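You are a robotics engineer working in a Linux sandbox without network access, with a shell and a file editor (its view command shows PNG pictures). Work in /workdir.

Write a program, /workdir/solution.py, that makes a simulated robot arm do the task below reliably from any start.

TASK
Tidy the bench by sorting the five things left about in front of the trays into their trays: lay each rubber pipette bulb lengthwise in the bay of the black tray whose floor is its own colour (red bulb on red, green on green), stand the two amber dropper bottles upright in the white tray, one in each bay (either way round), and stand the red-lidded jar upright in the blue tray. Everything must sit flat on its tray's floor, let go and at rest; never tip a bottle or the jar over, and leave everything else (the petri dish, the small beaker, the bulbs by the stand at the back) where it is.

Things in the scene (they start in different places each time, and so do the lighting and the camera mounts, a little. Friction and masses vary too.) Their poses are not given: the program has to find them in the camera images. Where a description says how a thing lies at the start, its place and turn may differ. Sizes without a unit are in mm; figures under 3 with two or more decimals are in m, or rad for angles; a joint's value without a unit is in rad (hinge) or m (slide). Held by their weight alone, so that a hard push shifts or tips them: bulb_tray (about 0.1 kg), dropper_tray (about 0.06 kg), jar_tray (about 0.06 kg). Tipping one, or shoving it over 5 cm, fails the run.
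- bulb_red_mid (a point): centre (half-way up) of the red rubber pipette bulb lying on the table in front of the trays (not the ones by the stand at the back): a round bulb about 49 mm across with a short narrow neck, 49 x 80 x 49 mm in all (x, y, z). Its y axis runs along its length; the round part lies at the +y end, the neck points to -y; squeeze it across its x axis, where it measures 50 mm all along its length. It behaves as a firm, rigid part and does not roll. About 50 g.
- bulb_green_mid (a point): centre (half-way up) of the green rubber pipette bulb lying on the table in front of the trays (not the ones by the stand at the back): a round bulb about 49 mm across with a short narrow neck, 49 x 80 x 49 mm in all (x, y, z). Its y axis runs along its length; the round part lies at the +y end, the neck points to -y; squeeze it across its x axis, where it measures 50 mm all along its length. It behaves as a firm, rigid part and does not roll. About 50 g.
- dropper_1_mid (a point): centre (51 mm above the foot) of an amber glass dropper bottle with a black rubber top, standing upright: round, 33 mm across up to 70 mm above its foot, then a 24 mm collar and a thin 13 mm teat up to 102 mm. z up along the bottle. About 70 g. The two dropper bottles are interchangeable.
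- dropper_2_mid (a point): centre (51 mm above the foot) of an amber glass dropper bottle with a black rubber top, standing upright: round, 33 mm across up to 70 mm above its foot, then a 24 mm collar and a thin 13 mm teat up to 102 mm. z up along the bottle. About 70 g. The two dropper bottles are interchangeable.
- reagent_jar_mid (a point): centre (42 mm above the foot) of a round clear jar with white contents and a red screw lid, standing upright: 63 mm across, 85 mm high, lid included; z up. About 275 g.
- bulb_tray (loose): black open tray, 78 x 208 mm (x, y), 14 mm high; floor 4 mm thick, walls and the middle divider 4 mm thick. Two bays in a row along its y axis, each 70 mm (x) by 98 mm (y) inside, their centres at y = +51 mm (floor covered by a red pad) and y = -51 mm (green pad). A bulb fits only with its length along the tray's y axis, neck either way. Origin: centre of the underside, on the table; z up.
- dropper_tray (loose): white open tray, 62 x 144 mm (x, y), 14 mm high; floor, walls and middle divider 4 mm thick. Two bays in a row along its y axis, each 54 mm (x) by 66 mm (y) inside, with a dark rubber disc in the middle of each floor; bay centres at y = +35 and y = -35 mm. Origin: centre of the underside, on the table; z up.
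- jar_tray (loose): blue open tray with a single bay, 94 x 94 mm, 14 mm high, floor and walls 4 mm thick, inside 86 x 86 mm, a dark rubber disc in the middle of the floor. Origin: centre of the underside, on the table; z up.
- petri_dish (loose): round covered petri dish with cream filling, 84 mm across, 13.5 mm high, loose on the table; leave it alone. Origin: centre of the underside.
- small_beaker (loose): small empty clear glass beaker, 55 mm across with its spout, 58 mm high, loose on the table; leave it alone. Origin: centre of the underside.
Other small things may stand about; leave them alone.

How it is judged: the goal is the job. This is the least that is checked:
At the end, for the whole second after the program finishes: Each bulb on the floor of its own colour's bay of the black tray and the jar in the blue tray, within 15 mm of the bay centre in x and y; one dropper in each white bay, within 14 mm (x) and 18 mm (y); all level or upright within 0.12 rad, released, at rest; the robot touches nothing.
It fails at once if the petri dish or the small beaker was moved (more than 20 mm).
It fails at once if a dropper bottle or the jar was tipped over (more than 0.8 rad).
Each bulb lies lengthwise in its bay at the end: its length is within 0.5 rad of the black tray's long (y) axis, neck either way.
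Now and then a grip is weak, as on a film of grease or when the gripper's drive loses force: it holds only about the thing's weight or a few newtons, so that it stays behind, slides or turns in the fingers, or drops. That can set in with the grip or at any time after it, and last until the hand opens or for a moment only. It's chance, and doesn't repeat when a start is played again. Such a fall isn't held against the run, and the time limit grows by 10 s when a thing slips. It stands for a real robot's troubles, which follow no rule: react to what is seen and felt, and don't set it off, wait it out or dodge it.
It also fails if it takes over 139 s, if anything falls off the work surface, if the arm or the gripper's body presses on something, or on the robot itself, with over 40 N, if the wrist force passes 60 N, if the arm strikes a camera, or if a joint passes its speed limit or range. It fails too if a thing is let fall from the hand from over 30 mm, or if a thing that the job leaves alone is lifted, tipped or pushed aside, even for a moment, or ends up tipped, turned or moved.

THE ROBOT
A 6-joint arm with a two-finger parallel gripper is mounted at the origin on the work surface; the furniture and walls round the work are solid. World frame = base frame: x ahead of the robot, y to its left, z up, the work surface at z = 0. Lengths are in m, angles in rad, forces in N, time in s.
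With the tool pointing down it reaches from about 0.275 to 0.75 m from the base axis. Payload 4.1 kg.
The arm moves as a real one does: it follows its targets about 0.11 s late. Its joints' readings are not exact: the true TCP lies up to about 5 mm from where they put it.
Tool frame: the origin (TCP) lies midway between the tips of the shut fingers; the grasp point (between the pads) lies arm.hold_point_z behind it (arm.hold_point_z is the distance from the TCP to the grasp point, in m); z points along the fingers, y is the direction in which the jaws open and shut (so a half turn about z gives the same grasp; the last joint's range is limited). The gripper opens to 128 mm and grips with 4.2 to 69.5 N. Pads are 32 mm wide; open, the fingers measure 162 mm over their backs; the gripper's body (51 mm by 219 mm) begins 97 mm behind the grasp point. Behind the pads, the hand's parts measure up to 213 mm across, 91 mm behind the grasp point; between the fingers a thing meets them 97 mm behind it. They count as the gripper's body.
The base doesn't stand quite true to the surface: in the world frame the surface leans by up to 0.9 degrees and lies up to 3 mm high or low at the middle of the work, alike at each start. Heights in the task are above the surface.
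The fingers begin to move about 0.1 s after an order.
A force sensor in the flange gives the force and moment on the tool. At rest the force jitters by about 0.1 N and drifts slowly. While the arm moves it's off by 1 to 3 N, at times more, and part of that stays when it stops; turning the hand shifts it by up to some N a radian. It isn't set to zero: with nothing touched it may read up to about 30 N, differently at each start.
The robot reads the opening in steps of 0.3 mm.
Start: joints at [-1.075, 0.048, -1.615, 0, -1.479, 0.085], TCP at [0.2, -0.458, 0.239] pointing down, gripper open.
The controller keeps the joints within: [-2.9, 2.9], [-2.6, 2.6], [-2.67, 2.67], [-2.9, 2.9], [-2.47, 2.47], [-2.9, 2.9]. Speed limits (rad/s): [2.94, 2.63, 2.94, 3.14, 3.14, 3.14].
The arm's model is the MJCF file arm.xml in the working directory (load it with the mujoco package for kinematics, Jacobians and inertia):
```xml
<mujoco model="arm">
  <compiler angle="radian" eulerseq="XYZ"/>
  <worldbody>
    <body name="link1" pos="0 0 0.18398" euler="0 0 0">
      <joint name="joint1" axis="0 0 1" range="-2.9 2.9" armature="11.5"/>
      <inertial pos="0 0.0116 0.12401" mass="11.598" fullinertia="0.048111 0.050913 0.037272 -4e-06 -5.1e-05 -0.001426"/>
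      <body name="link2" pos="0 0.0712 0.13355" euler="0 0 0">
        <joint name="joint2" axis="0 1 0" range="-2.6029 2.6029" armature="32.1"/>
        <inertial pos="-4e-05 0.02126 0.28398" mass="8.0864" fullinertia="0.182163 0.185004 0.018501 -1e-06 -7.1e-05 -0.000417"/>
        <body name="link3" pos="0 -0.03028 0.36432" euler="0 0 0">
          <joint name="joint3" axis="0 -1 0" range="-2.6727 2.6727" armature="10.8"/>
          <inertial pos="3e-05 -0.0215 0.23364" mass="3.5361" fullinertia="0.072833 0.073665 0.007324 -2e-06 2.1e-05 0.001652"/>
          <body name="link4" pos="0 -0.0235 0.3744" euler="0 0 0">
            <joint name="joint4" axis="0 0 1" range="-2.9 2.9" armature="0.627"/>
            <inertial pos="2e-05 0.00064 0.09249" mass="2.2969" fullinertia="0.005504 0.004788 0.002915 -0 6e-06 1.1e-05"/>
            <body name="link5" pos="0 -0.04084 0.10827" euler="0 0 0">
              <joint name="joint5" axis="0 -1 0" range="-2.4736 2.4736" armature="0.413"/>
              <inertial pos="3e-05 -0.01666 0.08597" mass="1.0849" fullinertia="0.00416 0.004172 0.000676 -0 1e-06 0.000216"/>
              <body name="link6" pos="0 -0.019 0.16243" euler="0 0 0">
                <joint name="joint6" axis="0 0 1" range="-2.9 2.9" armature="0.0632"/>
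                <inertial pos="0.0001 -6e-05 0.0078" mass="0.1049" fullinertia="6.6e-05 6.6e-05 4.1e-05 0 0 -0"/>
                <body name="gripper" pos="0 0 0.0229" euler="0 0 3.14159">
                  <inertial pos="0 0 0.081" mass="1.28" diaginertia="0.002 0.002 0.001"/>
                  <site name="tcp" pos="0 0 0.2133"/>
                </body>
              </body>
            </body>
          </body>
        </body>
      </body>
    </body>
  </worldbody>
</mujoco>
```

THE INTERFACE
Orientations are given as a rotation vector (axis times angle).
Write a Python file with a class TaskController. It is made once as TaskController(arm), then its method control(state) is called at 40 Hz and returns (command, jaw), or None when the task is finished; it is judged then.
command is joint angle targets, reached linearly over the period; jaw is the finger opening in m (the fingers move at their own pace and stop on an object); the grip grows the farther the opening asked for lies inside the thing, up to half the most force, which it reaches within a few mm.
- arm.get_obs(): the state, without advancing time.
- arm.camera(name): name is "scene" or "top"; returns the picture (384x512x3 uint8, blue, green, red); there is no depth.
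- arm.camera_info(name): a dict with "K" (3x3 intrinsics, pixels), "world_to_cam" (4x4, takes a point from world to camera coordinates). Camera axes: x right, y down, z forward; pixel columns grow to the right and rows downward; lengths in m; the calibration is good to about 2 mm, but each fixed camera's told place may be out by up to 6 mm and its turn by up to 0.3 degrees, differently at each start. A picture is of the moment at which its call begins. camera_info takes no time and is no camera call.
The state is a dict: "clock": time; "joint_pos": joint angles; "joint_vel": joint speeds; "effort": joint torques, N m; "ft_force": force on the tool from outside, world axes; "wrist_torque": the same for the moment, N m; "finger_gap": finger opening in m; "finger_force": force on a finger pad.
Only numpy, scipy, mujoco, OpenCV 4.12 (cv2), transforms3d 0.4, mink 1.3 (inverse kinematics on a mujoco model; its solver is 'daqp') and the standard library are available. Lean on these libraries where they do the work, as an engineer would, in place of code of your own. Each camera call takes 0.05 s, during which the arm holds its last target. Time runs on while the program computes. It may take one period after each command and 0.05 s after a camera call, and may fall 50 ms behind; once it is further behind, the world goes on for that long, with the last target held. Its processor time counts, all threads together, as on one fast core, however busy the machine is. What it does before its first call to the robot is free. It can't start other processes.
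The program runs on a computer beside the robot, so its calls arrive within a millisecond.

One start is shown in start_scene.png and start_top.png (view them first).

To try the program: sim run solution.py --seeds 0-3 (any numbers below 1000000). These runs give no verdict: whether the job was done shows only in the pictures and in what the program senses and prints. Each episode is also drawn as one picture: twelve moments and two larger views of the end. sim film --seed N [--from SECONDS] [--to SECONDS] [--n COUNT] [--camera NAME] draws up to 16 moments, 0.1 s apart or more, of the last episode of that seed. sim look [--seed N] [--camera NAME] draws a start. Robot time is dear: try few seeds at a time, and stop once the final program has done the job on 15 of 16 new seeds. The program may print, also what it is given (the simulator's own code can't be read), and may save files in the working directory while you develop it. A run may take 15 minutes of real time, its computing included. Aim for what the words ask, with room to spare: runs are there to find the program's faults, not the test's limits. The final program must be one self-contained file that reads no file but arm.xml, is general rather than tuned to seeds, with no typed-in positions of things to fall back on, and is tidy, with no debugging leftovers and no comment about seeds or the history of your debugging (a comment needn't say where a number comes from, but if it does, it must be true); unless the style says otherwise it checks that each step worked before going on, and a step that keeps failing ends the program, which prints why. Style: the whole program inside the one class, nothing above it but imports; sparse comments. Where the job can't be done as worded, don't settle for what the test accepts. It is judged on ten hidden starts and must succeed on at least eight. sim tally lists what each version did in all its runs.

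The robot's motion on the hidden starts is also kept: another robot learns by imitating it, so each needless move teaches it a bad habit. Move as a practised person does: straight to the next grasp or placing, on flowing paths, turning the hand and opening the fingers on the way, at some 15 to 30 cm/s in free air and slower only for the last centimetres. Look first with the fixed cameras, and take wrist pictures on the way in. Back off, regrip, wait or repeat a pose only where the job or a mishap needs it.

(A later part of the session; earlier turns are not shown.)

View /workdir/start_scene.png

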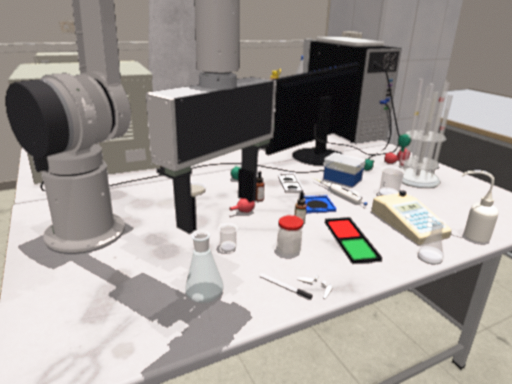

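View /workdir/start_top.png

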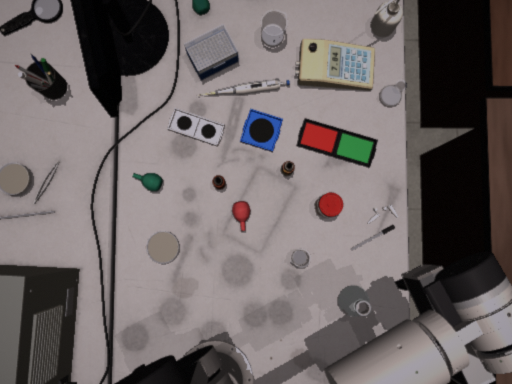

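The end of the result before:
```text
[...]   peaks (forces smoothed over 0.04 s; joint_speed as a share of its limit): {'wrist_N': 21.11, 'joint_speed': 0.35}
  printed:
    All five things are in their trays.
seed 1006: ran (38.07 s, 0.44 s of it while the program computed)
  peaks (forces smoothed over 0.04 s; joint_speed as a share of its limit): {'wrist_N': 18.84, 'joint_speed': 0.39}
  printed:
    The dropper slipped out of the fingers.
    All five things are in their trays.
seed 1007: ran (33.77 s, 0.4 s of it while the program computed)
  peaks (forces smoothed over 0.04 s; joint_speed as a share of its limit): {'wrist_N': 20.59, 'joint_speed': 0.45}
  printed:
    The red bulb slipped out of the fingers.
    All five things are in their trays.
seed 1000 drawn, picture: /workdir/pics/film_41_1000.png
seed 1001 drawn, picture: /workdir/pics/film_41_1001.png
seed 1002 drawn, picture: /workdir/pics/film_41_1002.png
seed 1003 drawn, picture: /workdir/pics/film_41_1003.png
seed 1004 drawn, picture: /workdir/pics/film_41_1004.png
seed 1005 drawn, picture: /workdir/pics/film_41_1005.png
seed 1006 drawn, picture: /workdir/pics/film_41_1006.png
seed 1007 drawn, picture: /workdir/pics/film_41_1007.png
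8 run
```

```bash
cd /workdir; sim run solution.py --seeds 1008-1015 | grep -v drawn; cat > dev/ends.py <<'E'
import cv2,glob,numpy as np,sys
for k,a in enumerate((1000,1008)):
  o=[]
  for s in range(a,a+8):
    im=cv2.imread(sorted(glob.glob(f'/workdir/pics/film_*_{s}.png'))[-1])
    t=np.hstack([cv2.resize(im[765:1045,110:500],(557,400),interpolation=2),cv2.resize(im[835:1035,870:1090],(440,400),interpolation=2)]);cv2.putText(t,str(s),(5,390),0,.7,(0,255,255),2);o.append(t)
  cv2.imwrite(f'/workdir/dev/e{k}.png',np.vstack([np.hstack(o[i:i+2]) for i in range(0,8,2)]))
E
python dev/ends.py
```

View /workdir/dev/e0.png

View /workdir/dev/e1.png

```text
seed 1008: ran (34.3 s, 0.4 s of it while the program computed)
  peaks (forces smoothed over 0.04 s; joint_speed as a share of its limit): {'wrist_N': 19.41, 'joint_speed': 0.49}
  printed:
    The green bulb landed 6 mm early.
    All five things are in their trays.
seed 1009: ran (37.88 s, 0.45 s of it while the program computed)
  peaks (forces smoothed over 0.04 s; joint_speed as a share of its limit): {'wrist_N': 13.64, 'joint_speed': 0.42}
  printed:
    The dropper slipped out of the fingers.
    All five things are in their trays.
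seed 1010: ran (32.43 s, 0.28 s of it while the program computed)
  peaks (forces smoothed over 0.04 s; joint_speed as a share of its limit): {'wrist_N': 13.55, 'joint_speed': 0.42}
  printed:
    All five things are in their trays.
seed 1011: ran (31.03 s, 0.31 s of it while the program computed)
  peaks (forces smoothed over 0.04 s; joint_speed as a share of its limit): {'wrist_N': 18.99, 'joint_speed': 0.42}
  printed:
    All five things are in their trays.
seed 1012: ran (35.95 s, 0.4 s of it while the program computed)
  peaks (forces smoothed over 0.04 s; joint_speed as a share of its limit): {'wrist_N': 18.81, 'joint_speed': 0.57}
  printed:
    The red bulb slipped out of the fingers.
    All five things are in their trays.
seed 1013: ran (32.57 s, 0.29 s of it while the program computed)
  peaks (forces smoothed over 0.04 s; joint_speed as a share of its limit): {'wrist_N': 23.31, 'joint_speed': 0.4}
  printed:
    All five things are in their trays.
seed 1014: ran (31.84 s, 0.29 s of it while the program computed)
  peaks (forces smoothed over 0.04 s; joint_speed as a share of its limit): {'wrist_N': 20.84, 'joint_speed': 0.47}
  printed:
    All five things are in their trays.
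seed 1015: ran (30.83 s, 0.28 s of it while the program computed)
  peaks (forces smoothed over 0.04 s; joint_speed as a share of its limit): {'wrist_N': 20.44, 'joint_speed': 0.42}
  printed:
    All five things are in their trays.
8 run
```

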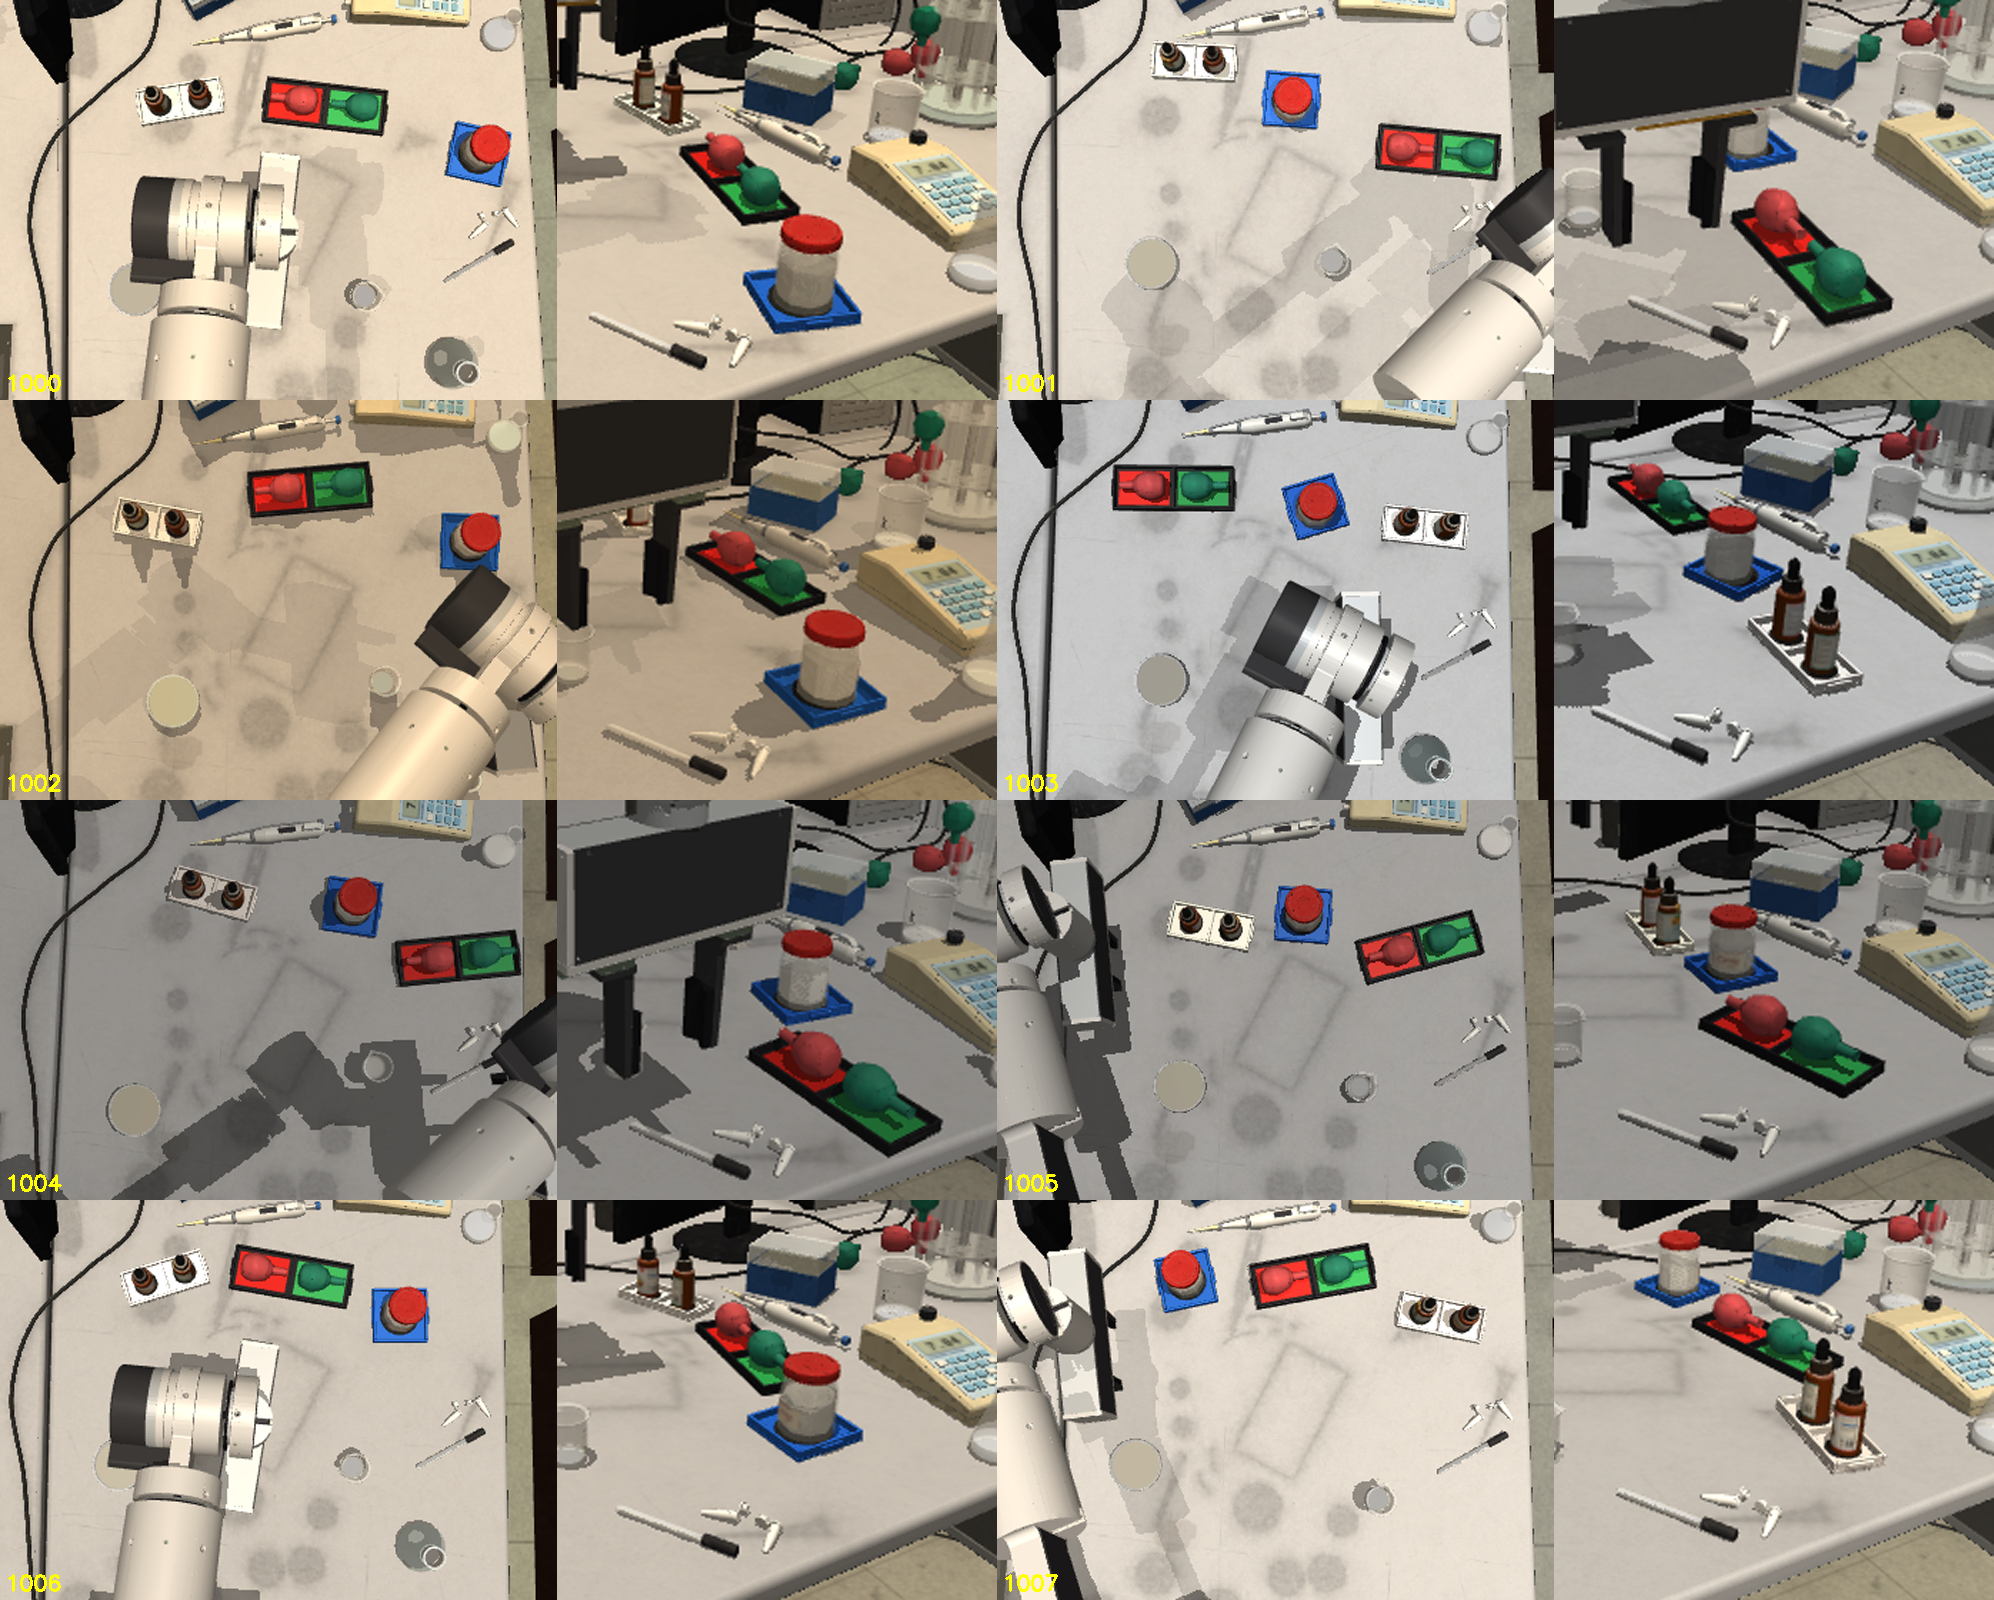

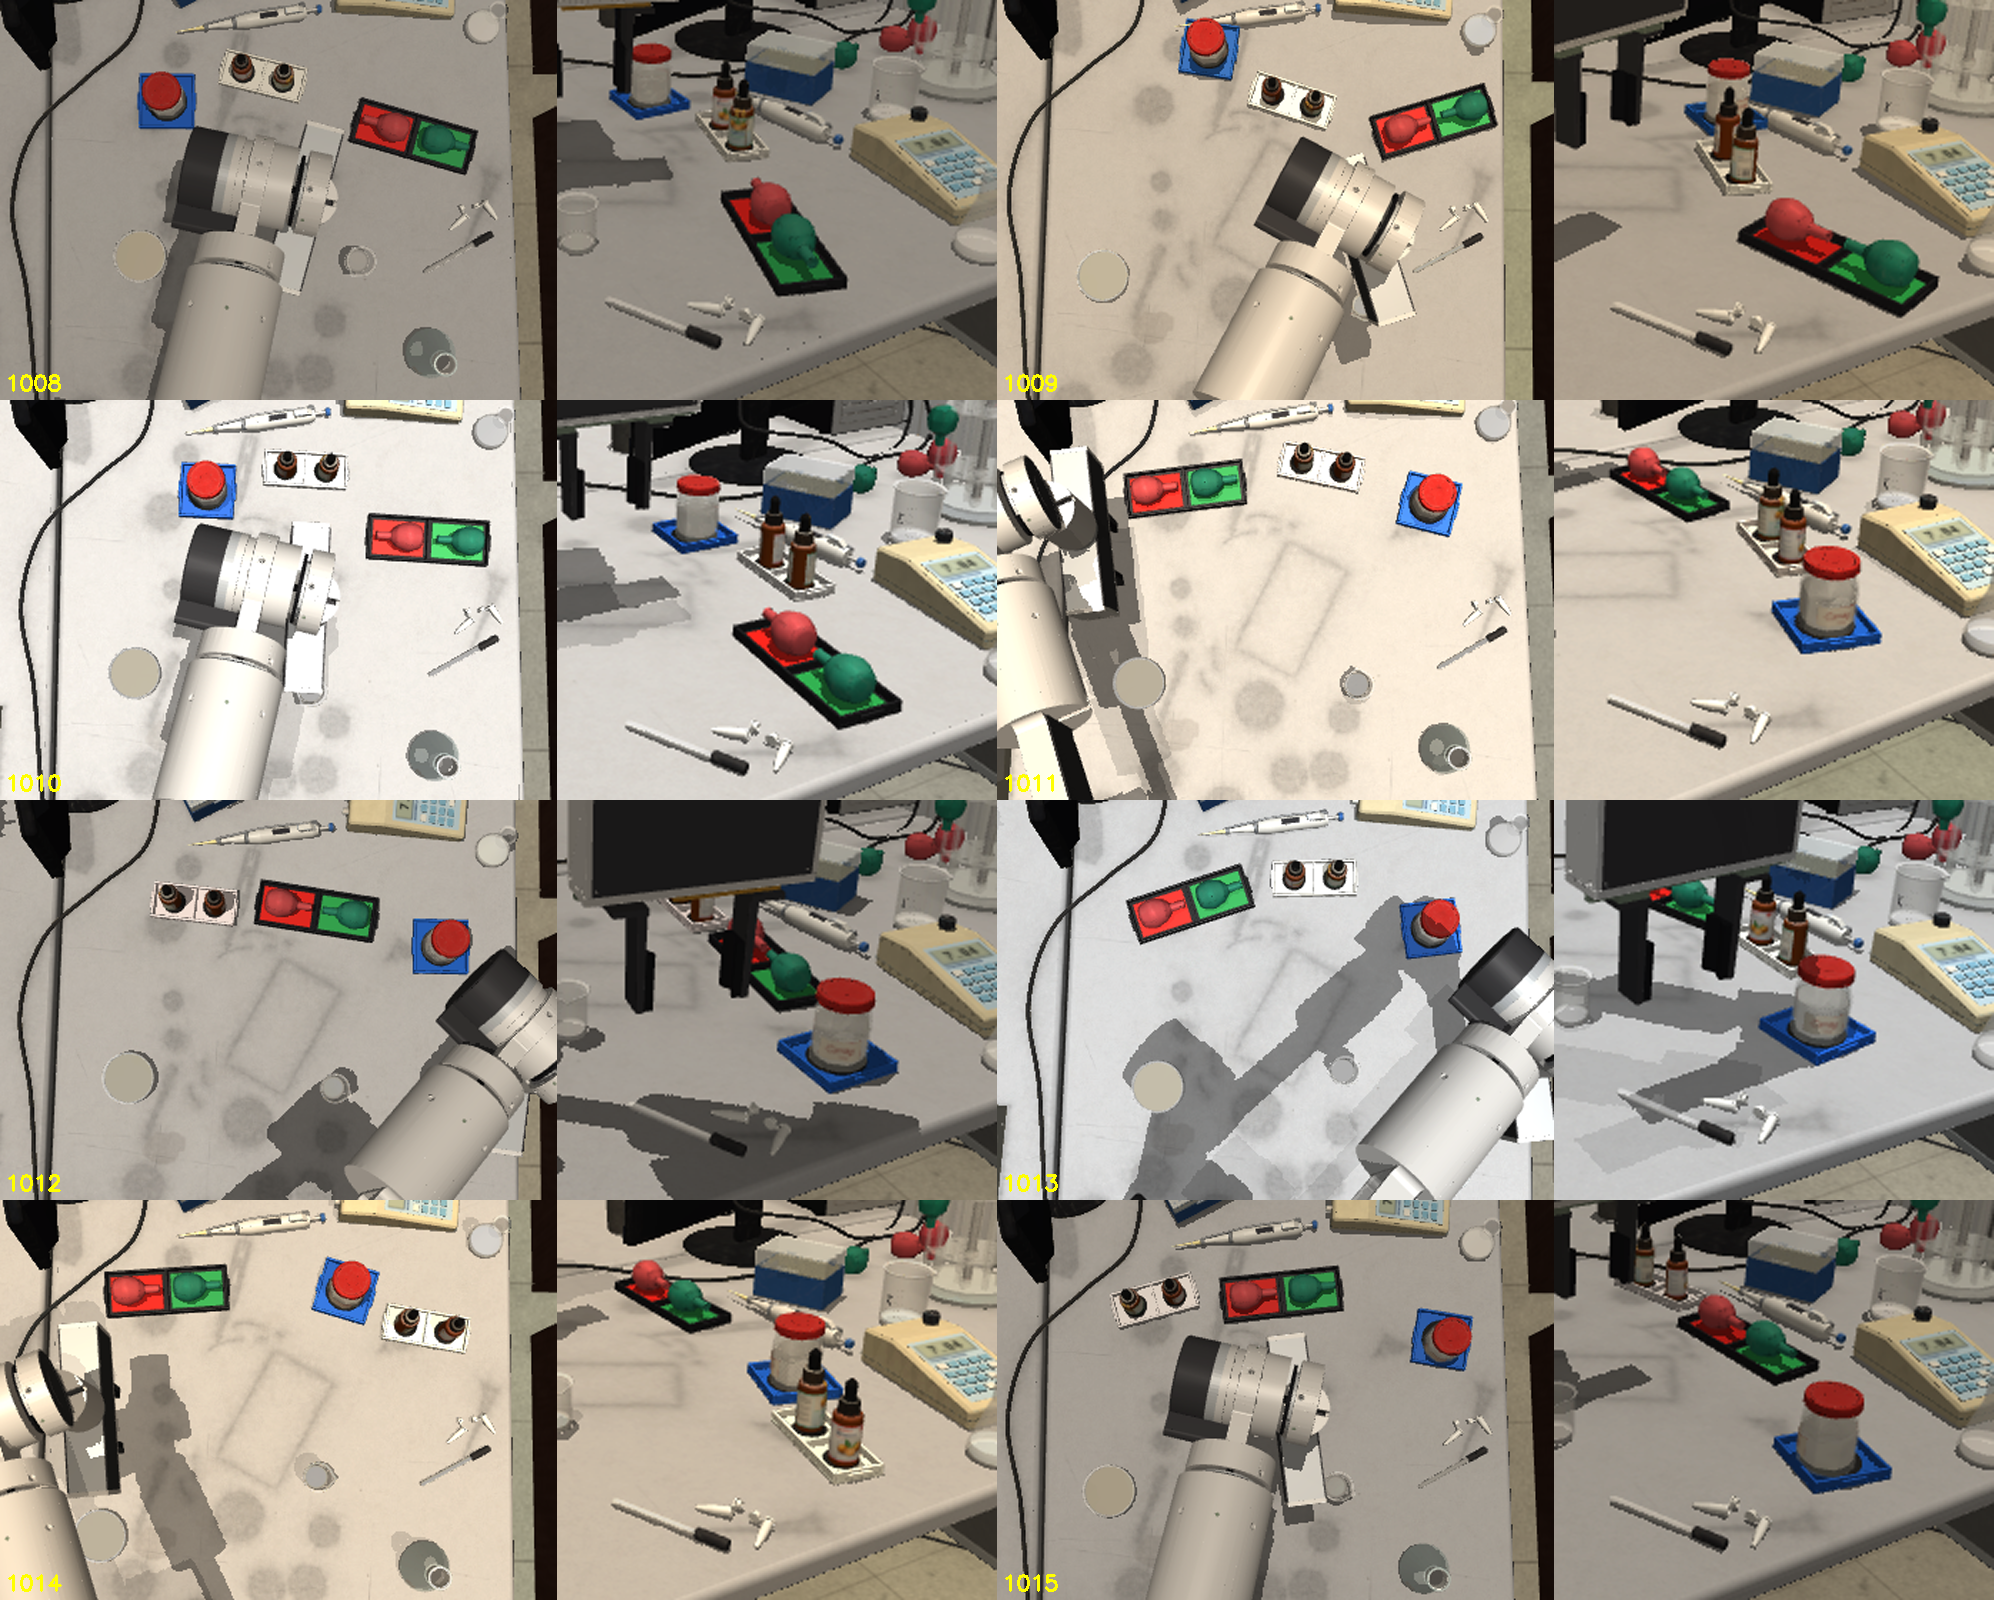

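```bash
cd /workdir; sim tally; python - <<'E'
import cv2,glob,numpy as np
o=[]
for s in (1006,1007,1009,1012):
    im=cv2.imread(sorted(glob.glob(f'pics/film_*_{s}.png'))[-1])[:675]
    t=np.vstack([np.hstack([im[r*225+0:r*225+165,c*300+70:c*300+260] for c in range(4)]) for r in range(3)]);t=cv2.resize(t,None,fx=1.3,fy=1.3);cv2.putText(t,str(s),(5,30),0,.8,(0,255,255),2);o.append(t)
cv2.imwrite('dev/sl.png',np.vstack([np.hstack(o[:2]),np.hstack(o[2:])]))
E
head -62 solution.py; wc -l solution.py; rm -rf __pycache__
```

View /workdir/dev/sl.png

```text
version 1, dev/grab.py: 2 runs, on seeds 0-1; peak wrist force 0 N, highest fall 0 mm, largest shift of a thing to be left alone 0 mm
version 2, dev/grab.py: 10 runs, on seeds 2-11; peak wrist force 0 N, highest fall 0 mm, largest shift of a thing to be left alone 0 mm
version 3, dev/probe.py: 1 runs, on seeds 1; peak wrist force 38 N, highest fall 0 mm, largest shift of a thing to be left alone 0 mm
version 4, dev/d.py: 2 runs, on seeds 0-1; peak wrist force 25 N, highest fall 0 mm, largest shift of a thing to be left alone 0 mm
version 5, dev/d.py: 1 runs, on seeds 2; peak wrist force 30 N, highest fall 0 mm, largest shift of a thing to be left alone 0 mm
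version 6, dev/d.py: 6 runs, on seeds 3-8; peak wrist force 32 N, highest fall 0 mm, largest shift of a thing to be left alone 0 mm
version 7, dev/d.py: 8 runs, on seeds 200-207; peak wrist force 76 N, highest fall 0 mm, largest shift of a thing to be left alone 0 mm
version 8, dev/d.py: 2 runs, on seeds 200,206; peak wrist force 19 N, highest fall 0 mm, largest shift of a thing to be left alone 0 mm
version 9, dev/f.py: 1 runs, on seeds 207; peak wrist force 17 N, highest fall 2 mm, largest shift of a thing to be left alone 0 mm
version 10, solution.py as it stands: 16 runs, on seeds 1000-1015; peak wrist force 23 N, highest fall 0 mm, largest shift of a thing to be left alone 0 mm
import itertools
from collections import deque
from types import SimpleNamespace as Record

import cv2
import mink
import mujoco
import numpy as np
from scipy import ndimage, optimize


class TaskController:
    """Sorts the bulbs, dropper bottles and jar into their trays.

    A pose is (x, y, z, yaw) of the TCP pointing down, with z above the bench and yaw the
    direction of the jaws. Things and bays are kept where the top camera puts them; _true()
    corrects that by the camera's error, which is estimated from sightings of the hand.
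    """

    class Stop(Exception):
        pass

    class Thing(Record):
        """One of the five things; equal only to itself."""
        __eq__, __hash__ = object.__eq__, object.__hash__

    DT = 0.025
    # grip: fingertip height on the thing; light: squeeze for about half the grip force;
    # carry: least height of its foot in travel; discs: footprint as (place along it, radius)
    KINDS = {
        'bulb': Record(width=0.050, shoulder=0.049, top=0.049, grip=0.018, light=0.0004,
                       carry=0.045, speed=0.28, discs=((-0.018, 0.030), (0.018, 0.030))),
        'dropper': Record(width=0.033, shoulder=0.070, top=0.102, grip=0.048, light=0.0,
                          carry=0.052, speed=0.22, discs=((0.0, 0.017),)),
        'jar': Record(width=0.063, shoulder=0.085, top=0.085, grip=0.050, light=0.0,
                      carry=0.040, speed=0.22, discs=((0.0, 0.032),)),
    }
    FLOOR, RIM, GLASS = 0.004, 0.014, 0.060
    FIRM = 32.0  # N; a full grip reads a little more
    BENCH = np.array([0.0118, 0.0, -0.0041])  # the bench's lean: z = BENCH . (x, y, 1)
    VIEW_CORNER, VIEW_SIZE, CELL = np.array([0.22, -0.56]), (450, 290), 0.002
    HAND_TOP, HAND_END, HAND_SIDE = 0.211, 0.1095, 0.0245
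    ERROR_PRIOR = np.diag([0.004, 0.004, 0.006, 0.003, 0.003, 0.008]) ** 2
    # capsules round the links, for what the arm hides from the camera
    LINKS = (('link2', (0, 0.03, 0), (0, 0.03, 0.36), 0.06),
             ('link3', (0, -0.02, 0), (0, 0.10, 0), 0.085),
             ('link3', (0, -0.0235, 0.05), (0, -0.0235, 0.27), 0.03),
             ('link4', (0, 0, -0.10), (0, 0, 0.04), 0.053),
             ('link4', (0, 0.045, 0.04), (0, 0.045, 0.10), 0.03),
             ('link5', (0, 0.005, 0), (0, 0.085, 0), 0.05),
             ('link5', (-0.03, -0.025, 0), (0.03, -0.025, 0), 0.025),
             ('link5', (0, -0.019, 0), (0, -0.019, 0.17), 0.034))
    HAND = (('gripper', (0, -0.10, 0.01), (0, 0.10, 0.01), 0.035),
            ('gripper', (0, -0.10, 0.09), (0, 0.10, 0.09), 0.035),
            ('gripper', (0, -0.04, 0.18), (0, 0.04, 0.18), 0.025))

    def __init__(self, arm):
        self.arm = arm
        model = mujoco.MjModel.from_xml_path('arm.xml')
        self.target, self.actual = mink.Configuration(model), mink.Configuration(model)
        self.task = mink.FrameTask('tcp', 'site', 1.0, 0.3)
        self.state = arm.get_obs()
821 solution.py
```

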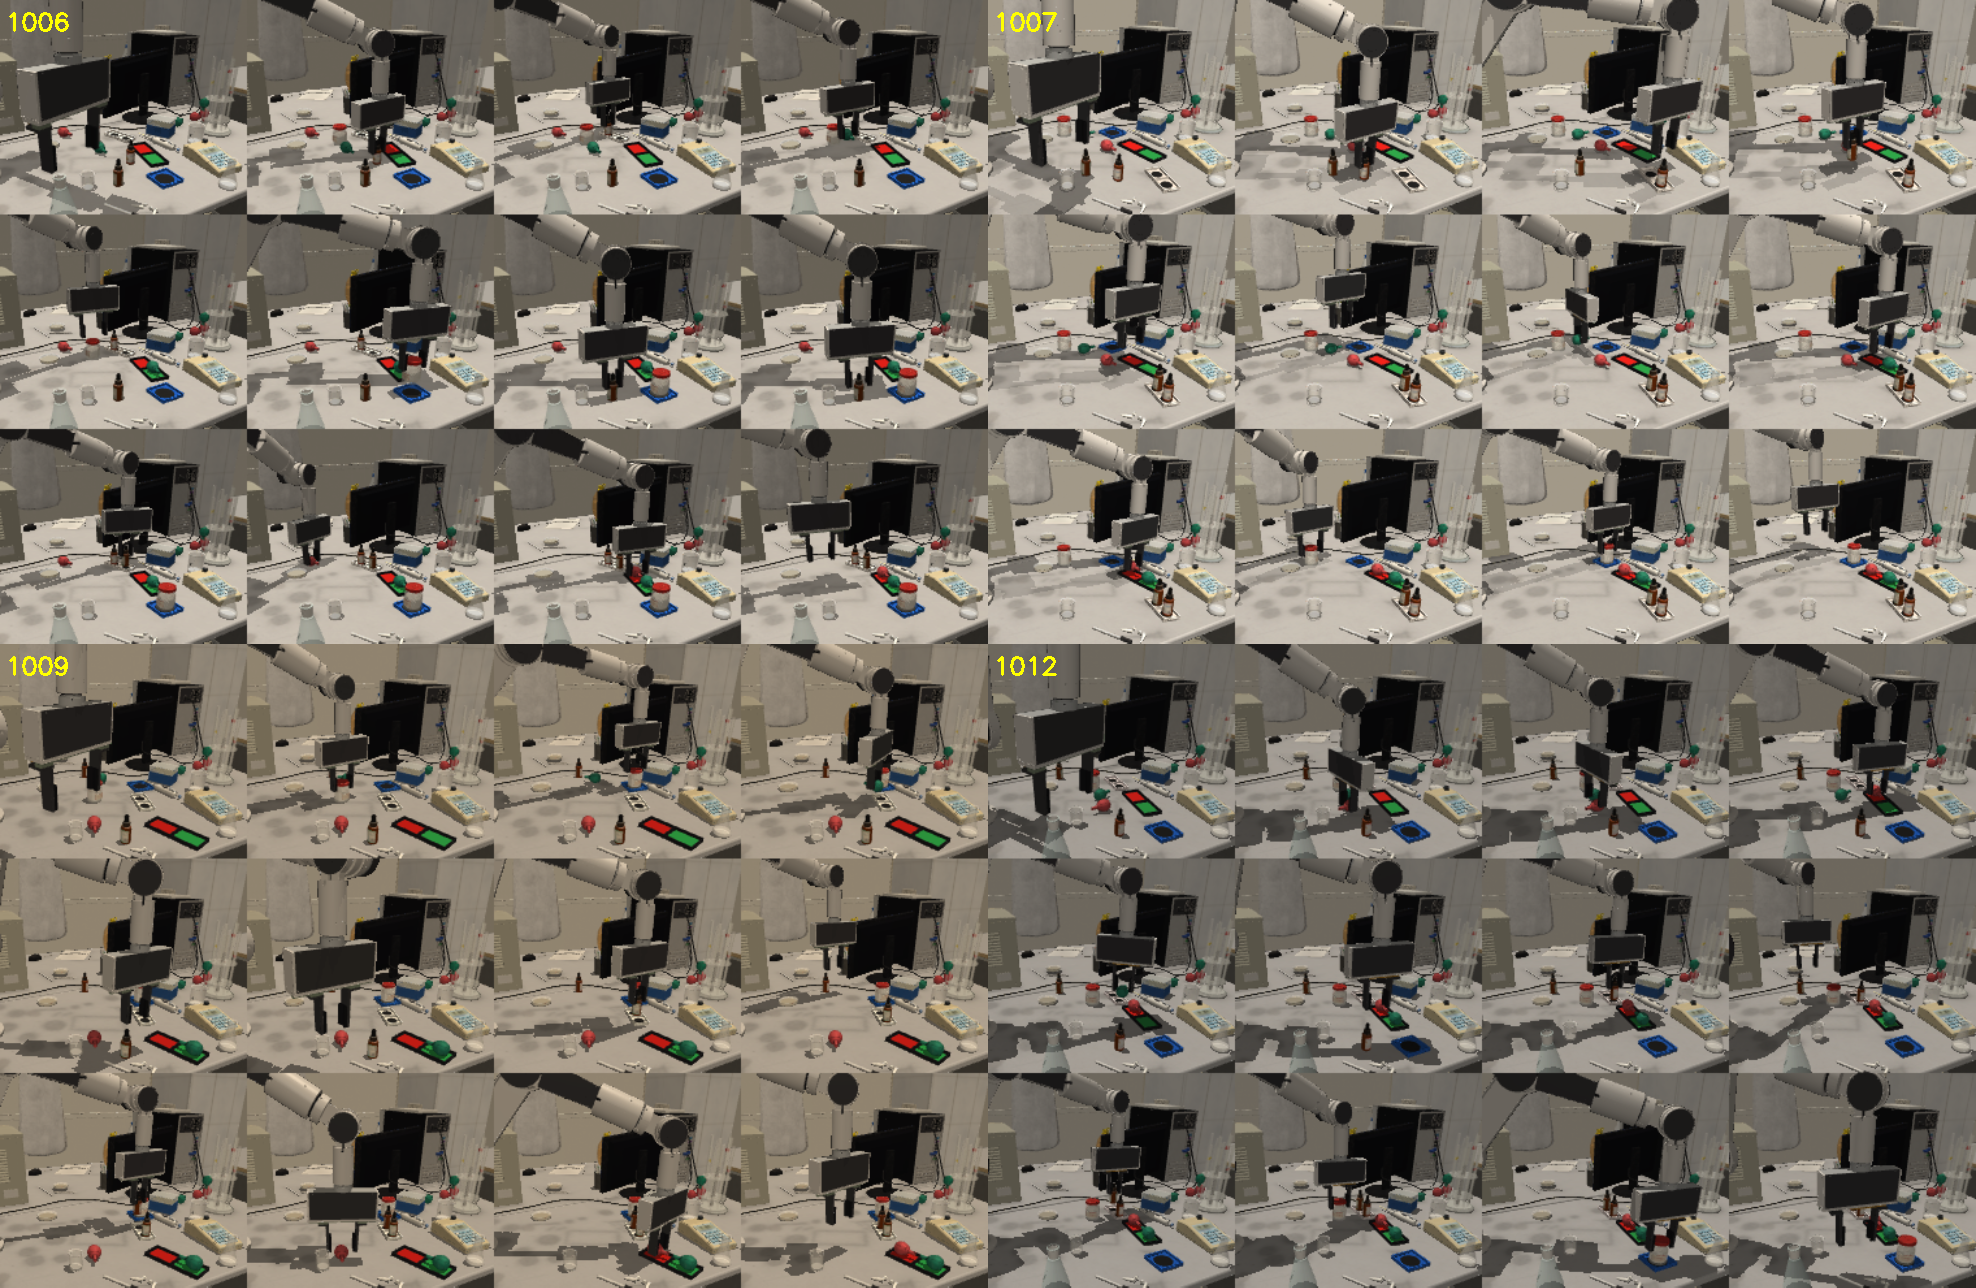

